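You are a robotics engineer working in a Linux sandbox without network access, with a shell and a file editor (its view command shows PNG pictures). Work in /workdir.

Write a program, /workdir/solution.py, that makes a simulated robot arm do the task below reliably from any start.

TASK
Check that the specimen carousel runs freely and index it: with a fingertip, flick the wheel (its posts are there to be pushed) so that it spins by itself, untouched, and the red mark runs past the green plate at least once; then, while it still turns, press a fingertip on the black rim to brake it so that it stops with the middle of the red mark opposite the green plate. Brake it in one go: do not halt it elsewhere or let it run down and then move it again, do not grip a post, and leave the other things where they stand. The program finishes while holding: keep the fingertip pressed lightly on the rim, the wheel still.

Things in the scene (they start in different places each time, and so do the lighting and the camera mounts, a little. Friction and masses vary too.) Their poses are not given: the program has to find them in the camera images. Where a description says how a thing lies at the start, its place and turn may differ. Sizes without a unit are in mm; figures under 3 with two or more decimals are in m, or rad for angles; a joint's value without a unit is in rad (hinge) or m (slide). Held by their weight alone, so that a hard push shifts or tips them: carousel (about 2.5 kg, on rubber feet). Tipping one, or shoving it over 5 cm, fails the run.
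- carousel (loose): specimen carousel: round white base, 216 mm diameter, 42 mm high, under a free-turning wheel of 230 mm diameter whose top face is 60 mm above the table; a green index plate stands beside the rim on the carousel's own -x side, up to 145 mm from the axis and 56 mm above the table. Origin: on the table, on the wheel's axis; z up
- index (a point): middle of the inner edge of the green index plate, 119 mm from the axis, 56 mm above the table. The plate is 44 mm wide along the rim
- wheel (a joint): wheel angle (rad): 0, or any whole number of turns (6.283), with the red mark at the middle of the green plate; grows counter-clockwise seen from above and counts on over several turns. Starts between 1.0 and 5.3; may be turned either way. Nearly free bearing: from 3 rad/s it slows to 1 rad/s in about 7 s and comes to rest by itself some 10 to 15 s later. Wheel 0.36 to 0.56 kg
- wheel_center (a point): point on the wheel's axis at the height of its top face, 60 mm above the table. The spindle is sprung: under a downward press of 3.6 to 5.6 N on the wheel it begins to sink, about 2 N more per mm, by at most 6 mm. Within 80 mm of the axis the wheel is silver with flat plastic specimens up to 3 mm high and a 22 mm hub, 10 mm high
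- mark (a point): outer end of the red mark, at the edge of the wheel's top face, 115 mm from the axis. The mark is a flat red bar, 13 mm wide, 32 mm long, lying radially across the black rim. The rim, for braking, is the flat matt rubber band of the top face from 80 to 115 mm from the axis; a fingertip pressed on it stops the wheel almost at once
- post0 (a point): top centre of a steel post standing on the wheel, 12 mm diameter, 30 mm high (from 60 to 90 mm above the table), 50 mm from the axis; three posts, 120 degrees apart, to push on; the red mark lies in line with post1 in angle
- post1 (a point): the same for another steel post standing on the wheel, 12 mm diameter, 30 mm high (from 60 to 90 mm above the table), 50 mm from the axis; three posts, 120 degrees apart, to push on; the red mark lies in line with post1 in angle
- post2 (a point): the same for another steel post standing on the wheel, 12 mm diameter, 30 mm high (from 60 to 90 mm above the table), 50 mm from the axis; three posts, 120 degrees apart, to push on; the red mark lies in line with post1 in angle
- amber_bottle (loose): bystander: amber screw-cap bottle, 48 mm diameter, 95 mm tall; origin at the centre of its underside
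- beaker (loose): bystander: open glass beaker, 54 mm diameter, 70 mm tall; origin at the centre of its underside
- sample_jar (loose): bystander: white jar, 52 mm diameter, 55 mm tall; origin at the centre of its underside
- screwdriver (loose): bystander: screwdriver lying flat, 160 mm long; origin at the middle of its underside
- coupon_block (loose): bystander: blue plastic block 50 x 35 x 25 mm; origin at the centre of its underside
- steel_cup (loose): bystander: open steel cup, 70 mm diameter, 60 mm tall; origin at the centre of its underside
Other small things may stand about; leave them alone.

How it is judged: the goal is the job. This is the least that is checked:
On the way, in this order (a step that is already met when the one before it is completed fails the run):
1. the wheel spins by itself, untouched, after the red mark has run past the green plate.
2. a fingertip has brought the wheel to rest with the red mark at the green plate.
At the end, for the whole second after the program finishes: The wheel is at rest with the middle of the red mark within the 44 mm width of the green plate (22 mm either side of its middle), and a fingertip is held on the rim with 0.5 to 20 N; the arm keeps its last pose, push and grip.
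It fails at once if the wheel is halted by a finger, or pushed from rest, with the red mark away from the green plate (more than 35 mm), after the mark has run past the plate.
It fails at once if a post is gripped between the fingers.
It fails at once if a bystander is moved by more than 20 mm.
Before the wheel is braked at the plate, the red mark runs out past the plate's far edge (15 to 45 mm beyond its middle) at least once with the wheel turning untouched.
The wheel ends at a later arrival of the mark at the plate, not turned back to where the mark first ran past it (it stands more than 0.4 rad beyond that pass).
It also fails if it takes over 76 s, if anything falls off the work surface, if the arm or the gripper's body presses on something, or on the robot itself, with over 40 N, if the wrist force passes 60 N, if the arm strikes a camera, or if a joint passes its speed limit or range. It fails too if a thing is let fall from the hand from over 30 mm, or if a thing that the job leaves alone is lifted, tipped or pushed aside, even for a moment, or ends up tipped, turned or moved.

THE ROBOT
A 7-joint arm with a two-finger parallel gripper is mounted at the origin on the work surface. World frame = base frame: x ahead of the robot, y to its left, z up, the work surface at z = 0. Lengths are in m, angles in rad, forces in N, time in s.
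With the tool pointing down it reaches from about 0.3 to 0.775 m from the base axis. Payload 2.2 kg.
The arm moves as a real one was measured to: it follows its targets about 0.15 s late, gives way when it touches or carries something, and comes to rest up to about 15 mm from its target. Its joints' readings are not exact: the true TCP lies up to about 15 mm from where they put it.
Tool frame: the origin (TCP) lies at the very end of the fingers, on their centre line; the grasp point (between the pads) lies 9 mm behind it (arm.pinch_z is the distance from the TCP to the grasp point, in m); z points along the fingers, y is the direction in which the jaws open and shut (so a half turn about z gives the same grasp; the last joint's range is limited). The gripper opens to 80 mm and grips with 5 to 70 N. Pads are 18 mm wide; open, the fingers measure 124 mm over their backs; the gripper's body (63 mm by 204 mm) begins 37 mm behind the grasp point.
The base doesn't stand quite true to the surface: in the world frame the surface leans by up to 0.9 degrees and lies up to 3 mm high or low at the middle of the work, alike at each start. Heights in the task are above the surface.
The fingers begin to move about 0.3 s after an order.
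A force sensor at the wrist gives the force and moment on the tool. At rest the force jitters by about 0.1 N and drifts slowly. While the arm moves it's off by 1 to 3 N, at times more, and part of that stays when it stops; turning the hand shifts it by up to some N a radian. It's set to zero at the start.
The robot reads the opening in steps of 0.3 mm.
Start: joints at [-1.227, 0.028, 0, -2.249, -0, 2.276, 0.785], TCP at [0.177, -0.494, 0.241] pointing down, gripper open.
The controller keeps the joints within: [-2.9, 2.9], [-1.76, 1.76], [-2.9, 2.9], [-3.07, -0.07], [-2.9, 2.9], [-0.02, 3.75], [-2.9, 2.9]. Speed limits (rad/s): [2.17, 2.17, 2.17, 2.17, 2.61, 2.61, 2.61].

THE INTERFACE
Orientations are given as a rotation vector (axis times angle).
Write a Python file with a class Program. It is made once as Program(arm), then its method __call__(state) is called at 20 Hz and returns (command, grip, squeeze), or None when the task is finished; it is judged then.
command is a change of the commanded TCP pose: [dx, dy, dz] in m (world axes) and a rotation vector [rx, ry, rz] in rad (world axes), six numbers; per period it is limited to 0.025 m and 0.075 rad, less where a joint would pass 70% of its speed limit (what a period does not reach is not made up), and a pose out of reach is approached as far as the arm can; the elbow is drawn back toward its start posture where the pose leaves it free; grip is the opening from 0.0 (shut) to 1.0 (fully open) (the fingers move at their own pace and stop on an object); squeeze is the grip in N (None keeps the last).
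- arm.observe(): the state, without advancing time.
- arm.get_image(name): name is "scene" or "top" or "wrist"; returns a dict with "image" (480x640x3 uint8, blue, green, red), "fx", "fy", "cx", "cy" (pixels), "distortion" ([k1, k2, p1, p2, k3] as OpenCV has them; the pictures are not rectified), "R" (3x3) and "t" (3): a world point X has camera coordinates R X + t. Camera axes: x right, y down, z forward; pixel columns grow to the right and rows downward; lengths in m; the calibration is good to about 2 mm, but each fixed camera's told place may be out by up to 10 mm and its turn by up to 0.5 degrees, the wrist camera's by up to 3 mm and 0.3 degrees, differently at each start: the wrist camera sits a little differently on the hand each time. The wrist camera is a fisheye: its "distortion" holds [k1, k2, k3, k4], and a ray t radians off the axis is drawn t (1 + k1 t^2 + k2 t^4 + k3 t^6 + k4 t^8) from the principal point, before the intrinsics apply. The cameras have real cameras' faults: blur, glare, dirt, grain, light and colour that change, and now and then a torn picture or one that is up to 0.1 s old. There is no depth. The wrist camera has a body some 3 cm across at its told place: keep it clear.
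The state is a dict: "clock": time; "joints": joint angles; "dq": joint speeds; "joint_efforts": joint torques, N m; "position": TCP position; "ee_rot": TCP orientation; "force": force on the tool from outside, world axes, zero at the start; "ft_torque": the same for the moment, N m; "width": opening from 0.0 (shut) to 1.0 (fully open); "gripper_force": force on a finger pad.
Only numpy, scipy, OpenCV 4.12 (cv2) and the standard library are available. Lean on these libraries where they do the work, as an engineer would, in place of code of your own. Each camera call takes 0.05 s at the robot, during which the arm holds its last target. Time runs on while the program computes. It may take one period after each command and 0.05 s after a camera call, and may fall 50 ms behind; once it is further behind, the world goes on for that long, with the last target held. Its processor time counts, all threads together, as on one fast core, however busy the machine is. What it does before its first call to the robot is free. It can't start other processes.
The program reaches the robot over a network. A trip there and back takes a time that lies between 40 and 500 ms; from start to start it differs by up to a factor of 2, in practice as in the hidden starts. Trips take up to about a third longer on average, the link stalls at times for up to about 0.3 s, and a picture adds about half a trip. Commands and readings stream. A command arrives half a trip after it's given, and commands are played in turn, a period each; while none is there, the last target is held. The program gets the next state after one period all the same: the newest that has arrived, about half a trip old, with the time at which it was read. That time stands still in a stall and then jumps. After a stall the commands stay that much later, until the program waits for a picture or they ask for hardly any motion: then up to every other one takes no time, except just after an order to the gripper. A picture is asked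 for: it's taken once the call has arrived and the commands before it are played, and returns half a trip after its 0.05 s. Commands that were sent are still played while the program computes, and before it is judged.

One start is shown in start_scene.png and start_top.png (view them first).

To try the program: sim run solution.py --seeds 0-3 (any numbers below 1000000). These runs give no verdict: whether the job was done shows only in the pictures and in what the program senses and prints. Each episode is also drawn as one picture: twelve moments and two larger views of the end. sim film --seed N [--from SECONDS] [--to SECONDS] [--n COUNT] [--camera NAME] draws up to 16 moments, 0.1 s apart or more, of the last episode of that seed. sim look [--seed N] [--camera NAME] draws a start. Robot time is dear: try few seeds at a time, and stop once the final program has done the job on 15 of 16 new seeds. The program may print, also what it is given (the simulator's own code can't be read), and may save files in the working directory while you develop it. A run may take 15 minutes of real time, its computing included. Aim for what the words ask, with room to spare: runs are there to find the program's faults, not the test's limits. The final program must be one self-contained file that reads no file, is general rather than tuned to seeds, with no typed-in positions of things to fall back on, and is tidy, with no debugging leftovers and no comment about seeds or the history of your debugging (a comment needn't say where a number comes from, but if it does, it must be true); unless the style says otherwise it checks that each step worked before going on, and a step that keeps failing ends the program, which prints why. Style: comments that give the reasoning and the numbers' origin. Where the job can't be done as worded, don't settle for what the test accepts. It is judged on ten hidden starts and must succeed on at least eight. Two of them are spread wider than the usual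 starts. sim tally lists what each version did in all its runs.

View /workdir/start_scene.png

View /workdir/start_top.png

```bash
cd /workdir; ls -la; sim --help; sim run --help; sim look --help; sim film --help; nproc; python3 -V
```

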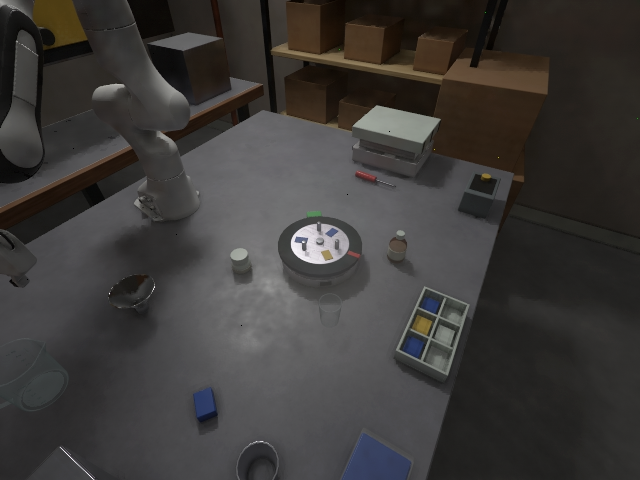

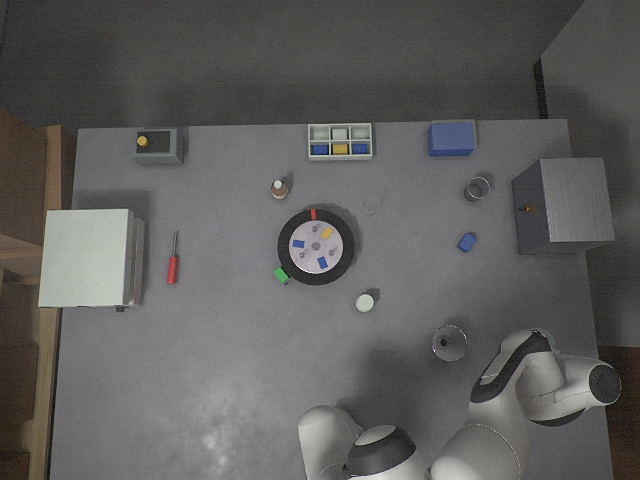

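```text
total 792
drwxr-xr-x  3 agent agent   4096 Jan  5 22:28 .
drwxr-xr-x 23 root  root    4096 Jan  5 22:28 ..
drwxr-xr-x  2 agent agent   4096 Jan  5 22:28 pics
-rw-r--r--  1 agent agent 300907 Jan  1  1970 start_scene.png
-rw-r--r--  1 agent agent 494340 Jan  1  1970 start_top.png
usage: sim [-h] {run,look,film,tally} ...

positional arguments:
  {run,look,film,tally}

options:
  -h, --help            show this help message and exit
usage: sim run [-h] [--seeds SEEDS] [--film] program

positional arguments:
  program

options:
  -h, --help     show this help message and exit
  --seeds SEEDS
  --film
usage: sim look [-h] [--seed SEED] [--camera CAMERA]

options:
  -h, --help       show this help message and exit
  --seed SEED
  --camera CAMERA
usage: sim film [-h] [--seed SEED] [--from START] [--to STOP] [--n N]
                [--camera CAMERA]

options:
  -h, --help       show this help message and exit
  --seed SEED
  --from START
  --to STOP
  --n N
  --camera CAMERA
4
Python 3.13.15
```

```bash
cd /workdir; for s in 1 2 3 4 5 6; do sim look --seed $s --camera top; sim look --seed $s --camera scene; done; sim look --seed 1 --camera wrist; ls pics; python3 -c "import cv2, scipy, numpy; print(cv2.__version__)"; python3 -c "import matplotlib"
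```

```text
picture: /workdir/pics/look_1.png
picture: /workdir/pics/look_2.png
picture: /workdir/pics/look_3.png
picture: /workdir/pics/look_4.png
picture: /workdir/pics/look_5.png
picture: /workdir/pics/look_6.png
picture: /workdir/pics/look_7.png
picture: /workdir/pics/look_8.png
picture: /workdir/pics/look_9.png
picture: /workdir/pics/look_10.png
picture: /workdir/pics/look_11.png
picture: /workdir/pics/look_12.png
picture: /workdir/pics/look_13.png
look_1.png
look_10.png
look_11.png
look_12.png
look_13.png
look_2.png
look_3.png
look_4.png
look_5.png
look_6.png
look_7.png
look_8.png
look_9.png
4.12.0
Traceback (most recent call last):
  File "<string>", line 1, in <module>
    import matplotlib
ModuleNotFoundError: No module named 'matplotlib'
```

```bash
cd /workdir; python3 -c "
import cv2,numpy as np
I=[cv2.imread(f'pics/look_{i}.png') for i in range(1,14)]
print([i.shape for i in I])
cv2.imwrite('a.png',np.vstack([np.hstack(I[0:6:2]),np.hstack(I[6:12:2])]))
cv2.imwrite('b.png',np.vstack([np.hstack(I[1:6:2]),np.hstack(I[7:12:2])]))
"
```

View /workdir/a.png

View /workdir/b.png

View /workdir/pics/look_13.png

```text
[(480, 640, 3), (480, 640, 3), (480, 640, 3), (480, 640, 3), (480, 640, 3), (480, 640, 3), (480, 640, 3), (480, 640, 3), (480, 640, 3), (480, 640, 3), (480, 640, 3), (480, 640, 3), (480, 640, 3)]
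```

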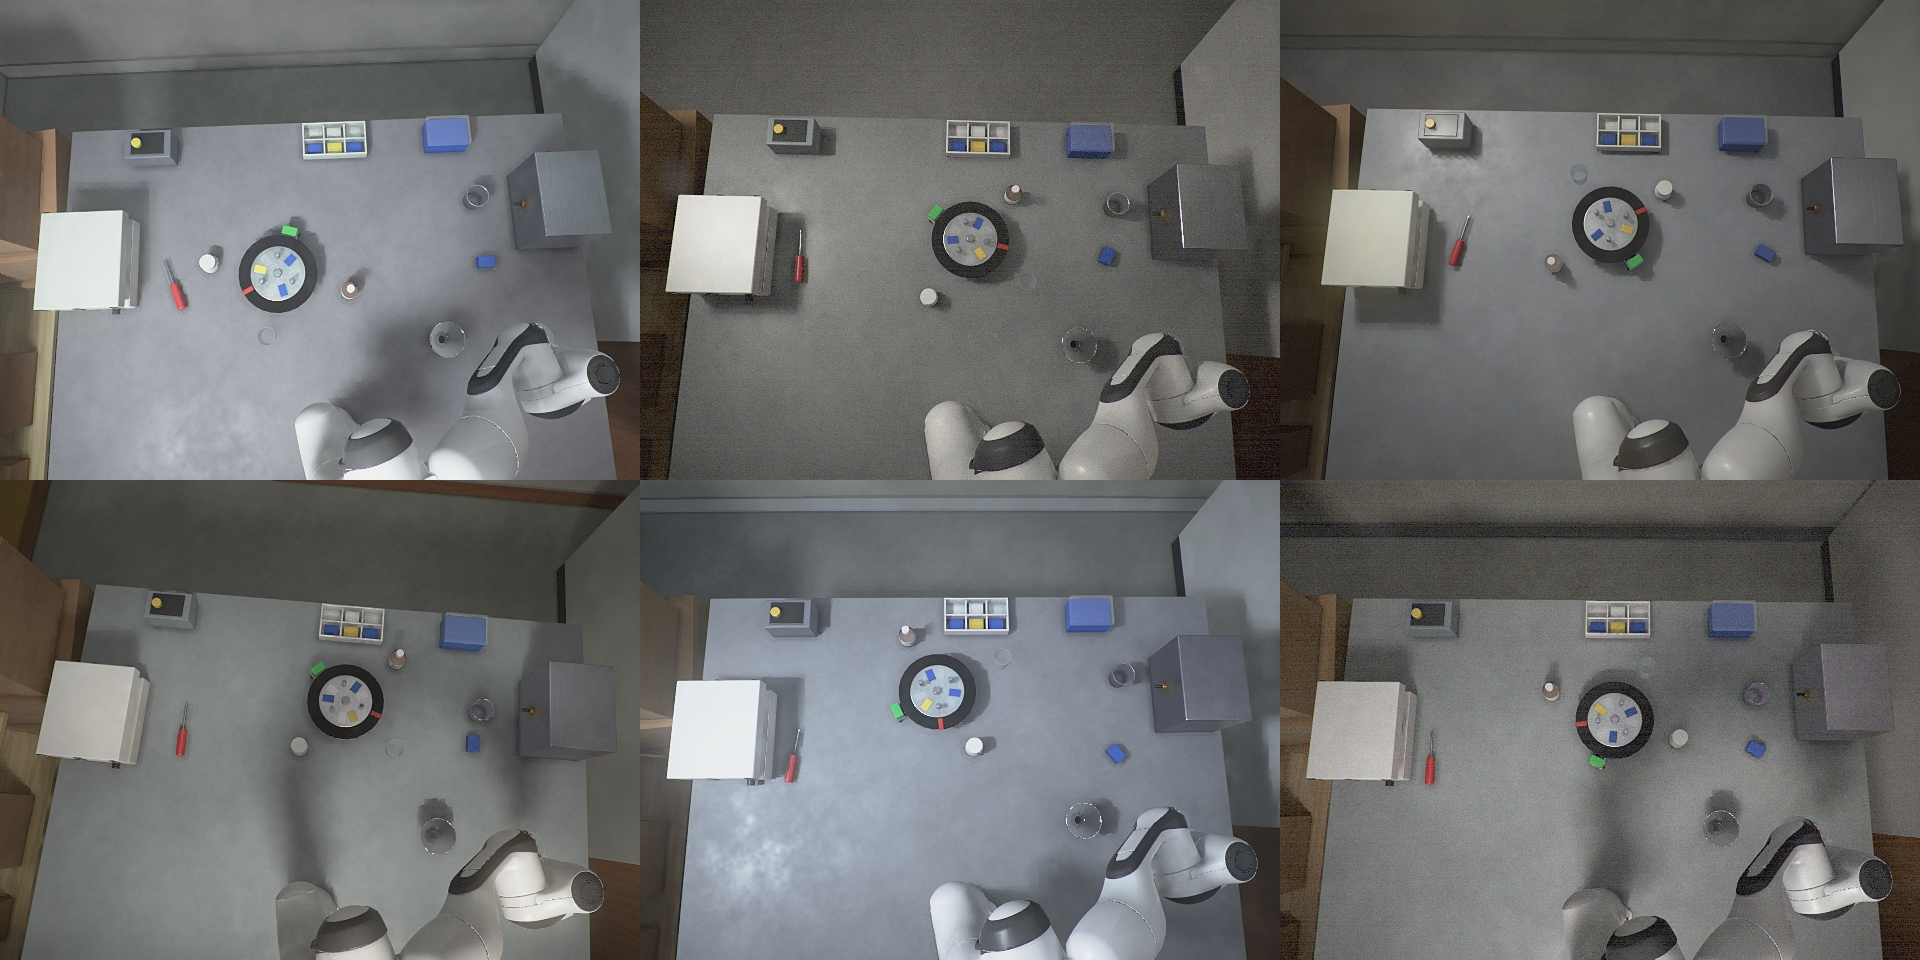

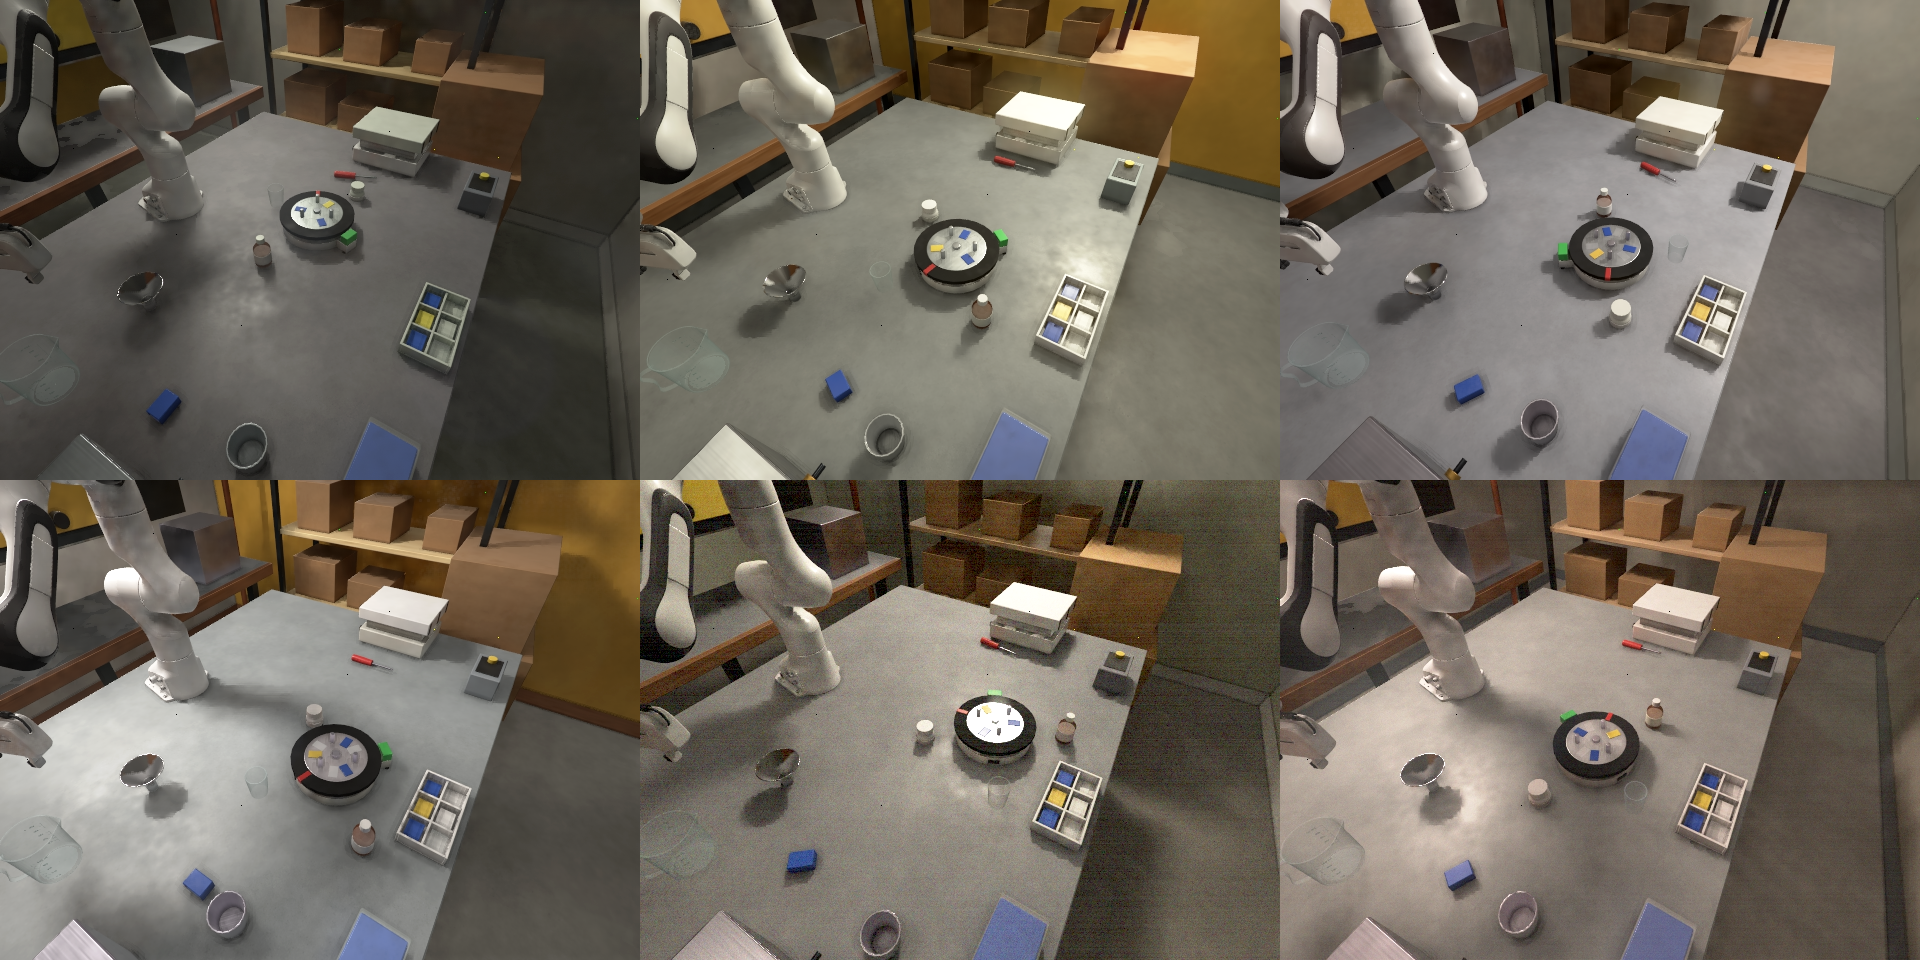

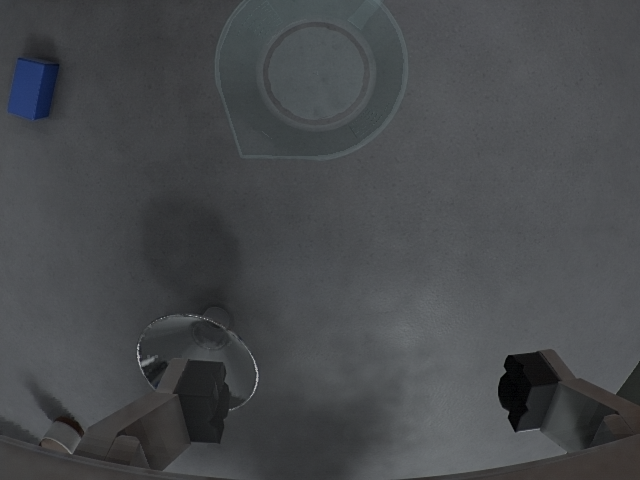

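```bash
mkdir -p /workdir/dev; cd /workdir; cat > dev/probe1.py <<'E'
import numpy as np, cv2, pickle, time
from scipy.spatial.transform import Rotation as Rot
def project(cam,P,fish=False):
    Pc=P.reshape(-1,3)@np.array(cam['R']).T+np.array(cam['t']); d=cam['distortion']
    x,y=Pc[:,0]/Pc[:,2],Pc[:,1]/Pc[:,2]; r2=x*x+y*y
    k=1+d[0]*r2+d[1]*r2**2+d[4]*r2**3
    u=x*k+2*d[2]*x*y+d[3]*(r2+2*x*x); v=y*k+d[2]*(r2+2*y*y)+2*d[3]*x*y
    return np.stack([u*cam['fx']+cam['cx'],v*cam['fy']+cam['cy']],-1).reshape(P.shape[:-1]+(2,)).astype(np.float32)
def find(cam):
    s=.004; xs=np.arange(.15,.95,s); ys=np.arange(-.55,.55,s)
    X,Y=np.meshgrid(xs,ys,indexing='ij')
    im=cv2.remap(cam['image'],project(cam,np.stack([X,Y,0*X+.06],-1)),None,cv2.INTER_LINEAR)
    g=np.log(im.astype(np.float32).mean(2)+10)
    a=np.arange(-33,34)*s; r=np.hypot(*np.meshgrid(a,a))
    T=np.where(r<.08,1,np.where(r<.115,-1,.4)).astype(np.float32)
    m=cv2.matchTemplate(g,T,cv2.TM_CCOEFF_NORMED); i,j=np.unravel_index(m.argmax(),m.shape)
    print('score',m.max()); return np.array([xs[i+33],ys[j+33],.06])
class Program:
    def __init__(s,arm):
        s.arm=arm; s.g=s.run(); s.log=[]; s.ims=[]; s.n=0
        print([a for a in dir(arm) if not a.startswith('_')],arm.pinch_z)
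    def __call__(s,st):
        s.st=st; s.n+=1
        c=next(s.g,None)
        s.log.append((s.n,dict(st),s.p.copy()))
        if c is None:
            pickle.dump((s.log,s.ims,s.c),open('dev/p1_%d.pkl'%(s.c[0]*1000),'wb')); return None
        return c,0.0,20
    def pic(s,n):
        a=s.arm.observe()['clock']; im=s.arm.get_image(n); st=s.arm.observe()
        print(n,s.st['clock'],a,st['clock']); s.ims.append((n,s.n,im,st)); return im
    def move(s,p,R,T):
        n=int(T/.05); p0=s.p.copy(); rv=(R*s.R.inv()).as_rotvec(); f0=0
        for i in range(1,n+1):
            u=i/n; f=u*u*(3-2*u); d=np.r_[(p-p0),rv]*(f-f0); f0=f; s.p=s.p+d[:3]; yield d
        s.R=R
    def wait(s,T):
        for i in range(int(T/.05)): yield np.zeros(6)
    def run(s):
        print(s.st); s.p=np.array(s.st['position']); s.R=Rot.from_rotvec(s.st['ee_rot'])
        for n in ['scene','wrist','top']:
            im=s.pic(n); print({k:v for k,v in im.items() if k!='image'})
        c=s.c=find(im); print(c)
        R=Rot.from_rotvec([np.pi,0,0])
        for d,T in [((-.06,0,.18),2.5),((-.06,0,.10),1),((-.0975,0,.06),1),((-.0975,0,.03),1)]:
            yield from s.move(c+d,R,T); yield from s.wait(1.0)
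            print(s.st['position']-s.p,(Rot.from_rotvec(s.st['ee_rot'])*R.inv()).as_rotvec(),s.st['force'])
            s.pic('wrist')
        s.pic('scene'); s.pic('top')
        f0=s.st['force'][2]
        for i in range(100):
            if s.st['force'][2]-f0>5: break
            s.p[2]-=.0005; yield np.array([0,0,-.0005,0,0,0])
        yield from s.wait(1)
        for i in range(8): s.pic('wrist')
        for i in range(6):
            s.pic('wrist'); yield np.zeros(6)
        yield from s.move(s.p+[0,0,.02],R,.3); yield from s.wait(1)
E
sim run dev/probe1.py --seeds 1-2
```

```text
seed 1: ran (22.7 s)
  peaks (forces smoothed over 0.04 s; joint_speed as a share of its limit): {'wrist_N': 7.91, 'joint_speed': 0.39}
  printed:
    ['PlanningError', 'get_image', 'observe', 'pinch_z'] 0.0088
    {'clock': 0.0, 'joints': array([-1.22709912e+00,  3.12697858e-02,  1.01347671e-04, -2.24811254e+00,
            1.91691358e-06,  2.27636859e+00,  7.85396995e-01]), 'dq': array([-0.00072235,  0.00054245,  0.00074355,  0.00070429,  0.00042962,
            0.00087913,  0.00042566]), 'joint_efforts': array([ 2.82839104e-02, -3.02988322e+01,  1.61243839e-01,  2.12670032e+01,
            5.12496890e-01,  2.41684096e+00, -2.94614513e-02]), 'position': array([ 0.17693662, -0.49421214,  0.23955066]), 'ee_rot': array([-2.56726255,  1.80771395,  0.00386436]), 'force': array([0., 0., 0.]), 'ft_torque': array([ 0.00554278, -0.01268162,  0.00375199]), 'gripper_force': 0.0, 'width': 1.0017391304347827}
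    scene 0.0 0.0 0.175
    {'fx': 336.7111111111111, 'fy': 336.7111111111111, 'cx': 319.5, 'cy': 239.5, 'distortion': array([ 0.003 , -0.0001,  0.    ,  0.    ,  0.    ]), 'R': array([[ 0.87094115,  0.49136088,  0.00509978],
           [ 0.33751672, -0.59064388, -0.73295448],
           [-0.357133  ,  0.64008148, -0.68025857]]), 't': array([-0.46965758, -0.11717269,  1.14280898])}
    wrist 0.0 0.175 0.4083
    {'fx': 419.3, 'fy': 419.0, 'cx': 319.5, 'cy': 239.5, 'distortion': array([-0.012,  0.   ,  0.   ,  0.   ]), 'R': array([[-0.94170127, -0.33644866,  0.00100563],
           [-0.3153536 ,  0.88369123,  0.34589292],
           [-0.11726388,  0.32541068, -0.93827345]]), 't': array([0.0150321 , 0.44744482, 0.5181844 ])}
    top 0.0 0.4083 0.6333
    {'fx': 461.06, 'fy': 460.9133333333333, 'cx': 322.09999999999997, 'cy': 239.18666666666664, 'distortion': array([ 7.630e-03, -4.988e-02, -9.000e-05, -4.700e-04,  3.309e-02]), 'R': array([[-0.03888162, -0.99923347, -0.00454845],
           [-0.97930877,  0.03901023, -0.19857626],
           [ 0.19860148, -0.00326663, -0.98007488]]), 't': array([0.03688116, 0.53696726, 1.30711405])}
    score 0.89524776
    [0.442 0.15  0.06 ]
    [-0.00413587 -0.00178862  0.00141825] [0.0012265  0.0107594  0.01592175] [ 0.15704608  0.61356418 -0.20893756]
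    wrist 4.1333 4.1333 4.3667
    [-0.00185411 -0.00062636  0.00043589] [0.0031308  0.01822195 0.01539919] [-0.09415766  0.43796262 -0.07402064]
    wrist 6.3667 6.3667 6.6083
    [-0.0013156  -0.00088355  0.00152523] [-0.00019263  0.01841097  0.01465812] [0.22699246 0.48635101 0.12613544]
    wrist 8.6083 8.6083 8.8417
    [-0.0027817  -0.00166151  0.00107939] [-0.00031127  0.01615916  0.0144479 ] [0.26721375 0.40078942 0.05971849]
    wrist 10.8417 10.8417 11.075
    scene 10.8417 11.075 11.3083
    top 10.8417 11.3083 11.5417
    wrist 16.4417 16.4417 16.6833
    wrist 16.4417 16.6833 16.9083
    wrist 16.4417 16.9083 17.1417
    wrist 16.4417 17.1417 17.375
    wrist 16.4417 17.375 17.6083
    wrist 16.4417 17.6083 17.8417
    wrist 16.4417 17.8417 18.0667
    wrist 16.4417 18.0667 18.3
    wrist 16.4417 18.3 18.5333
    wrist 18.5833 18.5833 18.825
    wrist 18.875 18.875 19.1083
    wrist 19.1583 19.1583 19.3917
    wrist 19.4417 19.4417 19.6833
    wrist 19.7333 19.7333 19.975
seed 2: ran (20.57 s)
  peaks (forces smoothed over 0.04 s; joint_speed as a share of its limit): {'wrist_N': 7.85, 'joint_speed': 0.24}
  printed:
    ['PlanningError', 'get_image', 'observe', 'pinch_z'] 0.0088
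    {'clock': 0.0, 'joints': array([-1.22708983e+00,  3.12700222e-02,  1.05789209e-04, -2.24810631e+00,
           -5.59644262e-06,  2.27637413e+00,  7.85401598e-01]), 'dq': array([ 0.00052613,  0.00087967,  0.0003375 , -0.00064308,  0.00032529,
            0.00044787,  0.00016439]), 'joint_efforts': array([ 1.97162882e-02, -3.03504231e+01,  7.72391477e-02,  2.11994829e+01,
            4.77827375e-01,  2.39906846e+00, -8.93773631e-02]), 'position': array([ 0.1769439 , -0.49421349,  0.23955371]), 'ee_rot': array([-2.5672844 ,  1.80770242,  0.00385463]), 'force': array([0., 0., 0.]), 'ft_torque': array([ 0.00139593,  0.00728265, -0.00396641]), 'gripper_force': 0.0, 'width': 1.0017391304347827}
    scene 0.0 0.0 0.125
    {'fx': 336.7111111111111, 'fy': 336.7111111111111, 'cx': 319.5, 'cy': 239.5, 'distortion': array([ 0.003 , -0.0001,  0.    ,  0.    ,  0.    ]), 'R': array([[ 0.86223919,  0.50612911, -0.01941371],
           [ 0.35055523, -0.62399244, -0.69838704],
           [-0.36558802,  0.5953711 , -0.71545695]]), 't': array([-0.46303299, -0.14085437,  1.15321177])}
    wrist 0.0 0.125 0.2833
    {'fx': 419.3, 'fy': 419.0, 'cx': 319.5, 'cy': 239.5, 'distortion': array([-0.012,  0.   ,  0.   ,  0.   ]), 'R': array([[-0.94170138, -0.33644837,  0.00100569],
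           [-0.31535333,  0.88369138,  0.3458928 ],
           [-0.11726379,  0.32541058, -0.9382735 ]]), 't': array([0.01503157, 0.4474483 , 0.51818268])}
    top 0.0 0.2833 0.4417
    {'fx': 461.06, 'fy': 460.9133333333333, 'cx': 322.09999999999997, 'cy': 239.18666666666664, 'distortion': array([ 7.630e-03, -4.988e-02, -9.000e-05, -4.700e-04,  3.309e-02]), 'R': array([[ 0.01369665, -0.99942656,  0.03096707],
           [-0.98033813, -0.01951915, -0.19635722],
           [ 0.19684907, -0.02766876, -0.98004331]]), 't': array([-0.01187984,  0.55217782,  1.31498921])}
    score 0.8822835
    [ 0.554 -0.026  0.06 ]
    [-0.00309878  0.00080657  0.00052935] [ 0.00530086 -0.00269489 -0.01589539] [0.14987092 0.16215268 0.22686355]
    wrist 3.9417 3.9417 4.1083
    [-0.00143099  0.00010452 -0.00074284] [0.01129178 0.01587943 0.01226316] [-0.15341756  0.12644517  0.17602063]
    wrist 6.1083 6.1083 6.275
    [-0.00123826 -0.00045437  0.00088274] [0.00530774 0.01622057 0.00831907] [-0.04651882  0.01656047 -0.03739987]
    wrist 8.275 8.275 8.4417
    [-0.00258905 -0.00024628  0.0008786 ] [0.0059226  0.01424181 0.00794199] [0.04361274 0.11091025 0.06982003]
    wrist 10.4417 10.4417 10.6083
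    scene 10.4417 10.6083 10.7667
    top 10.4417 10.7667 10.925
    wrist 15.425 15.425 15.5833
    wrist 15.425 15.5833 15.7417
    wrist 15.425 15.7417 15.9
    wrist 15.425 15.9 16.0583
    wrist 15.425 16.0583 16.2167
    wrist 15.425 16.2167 16.375
    wrist 15.425 16.375 16.5333
    wrist 15.425 16.5333 16.6917
    wrist 15.425 16.6917 16.85
    wrist 16.9 16.9 17.0583
    wrist 17.1083 17.1083 17.2667
    wrist 17.3167 17.3167 17.475
    wrist 17.525 17.525 17.6833
    wrist 17.7333 17.7333 17.8917
seed 1 drawn, picture: /workdir/pics/film_2_1.png
seed 2 drawn, picture: /workdir/pics/film_2_2.png
2 run
```

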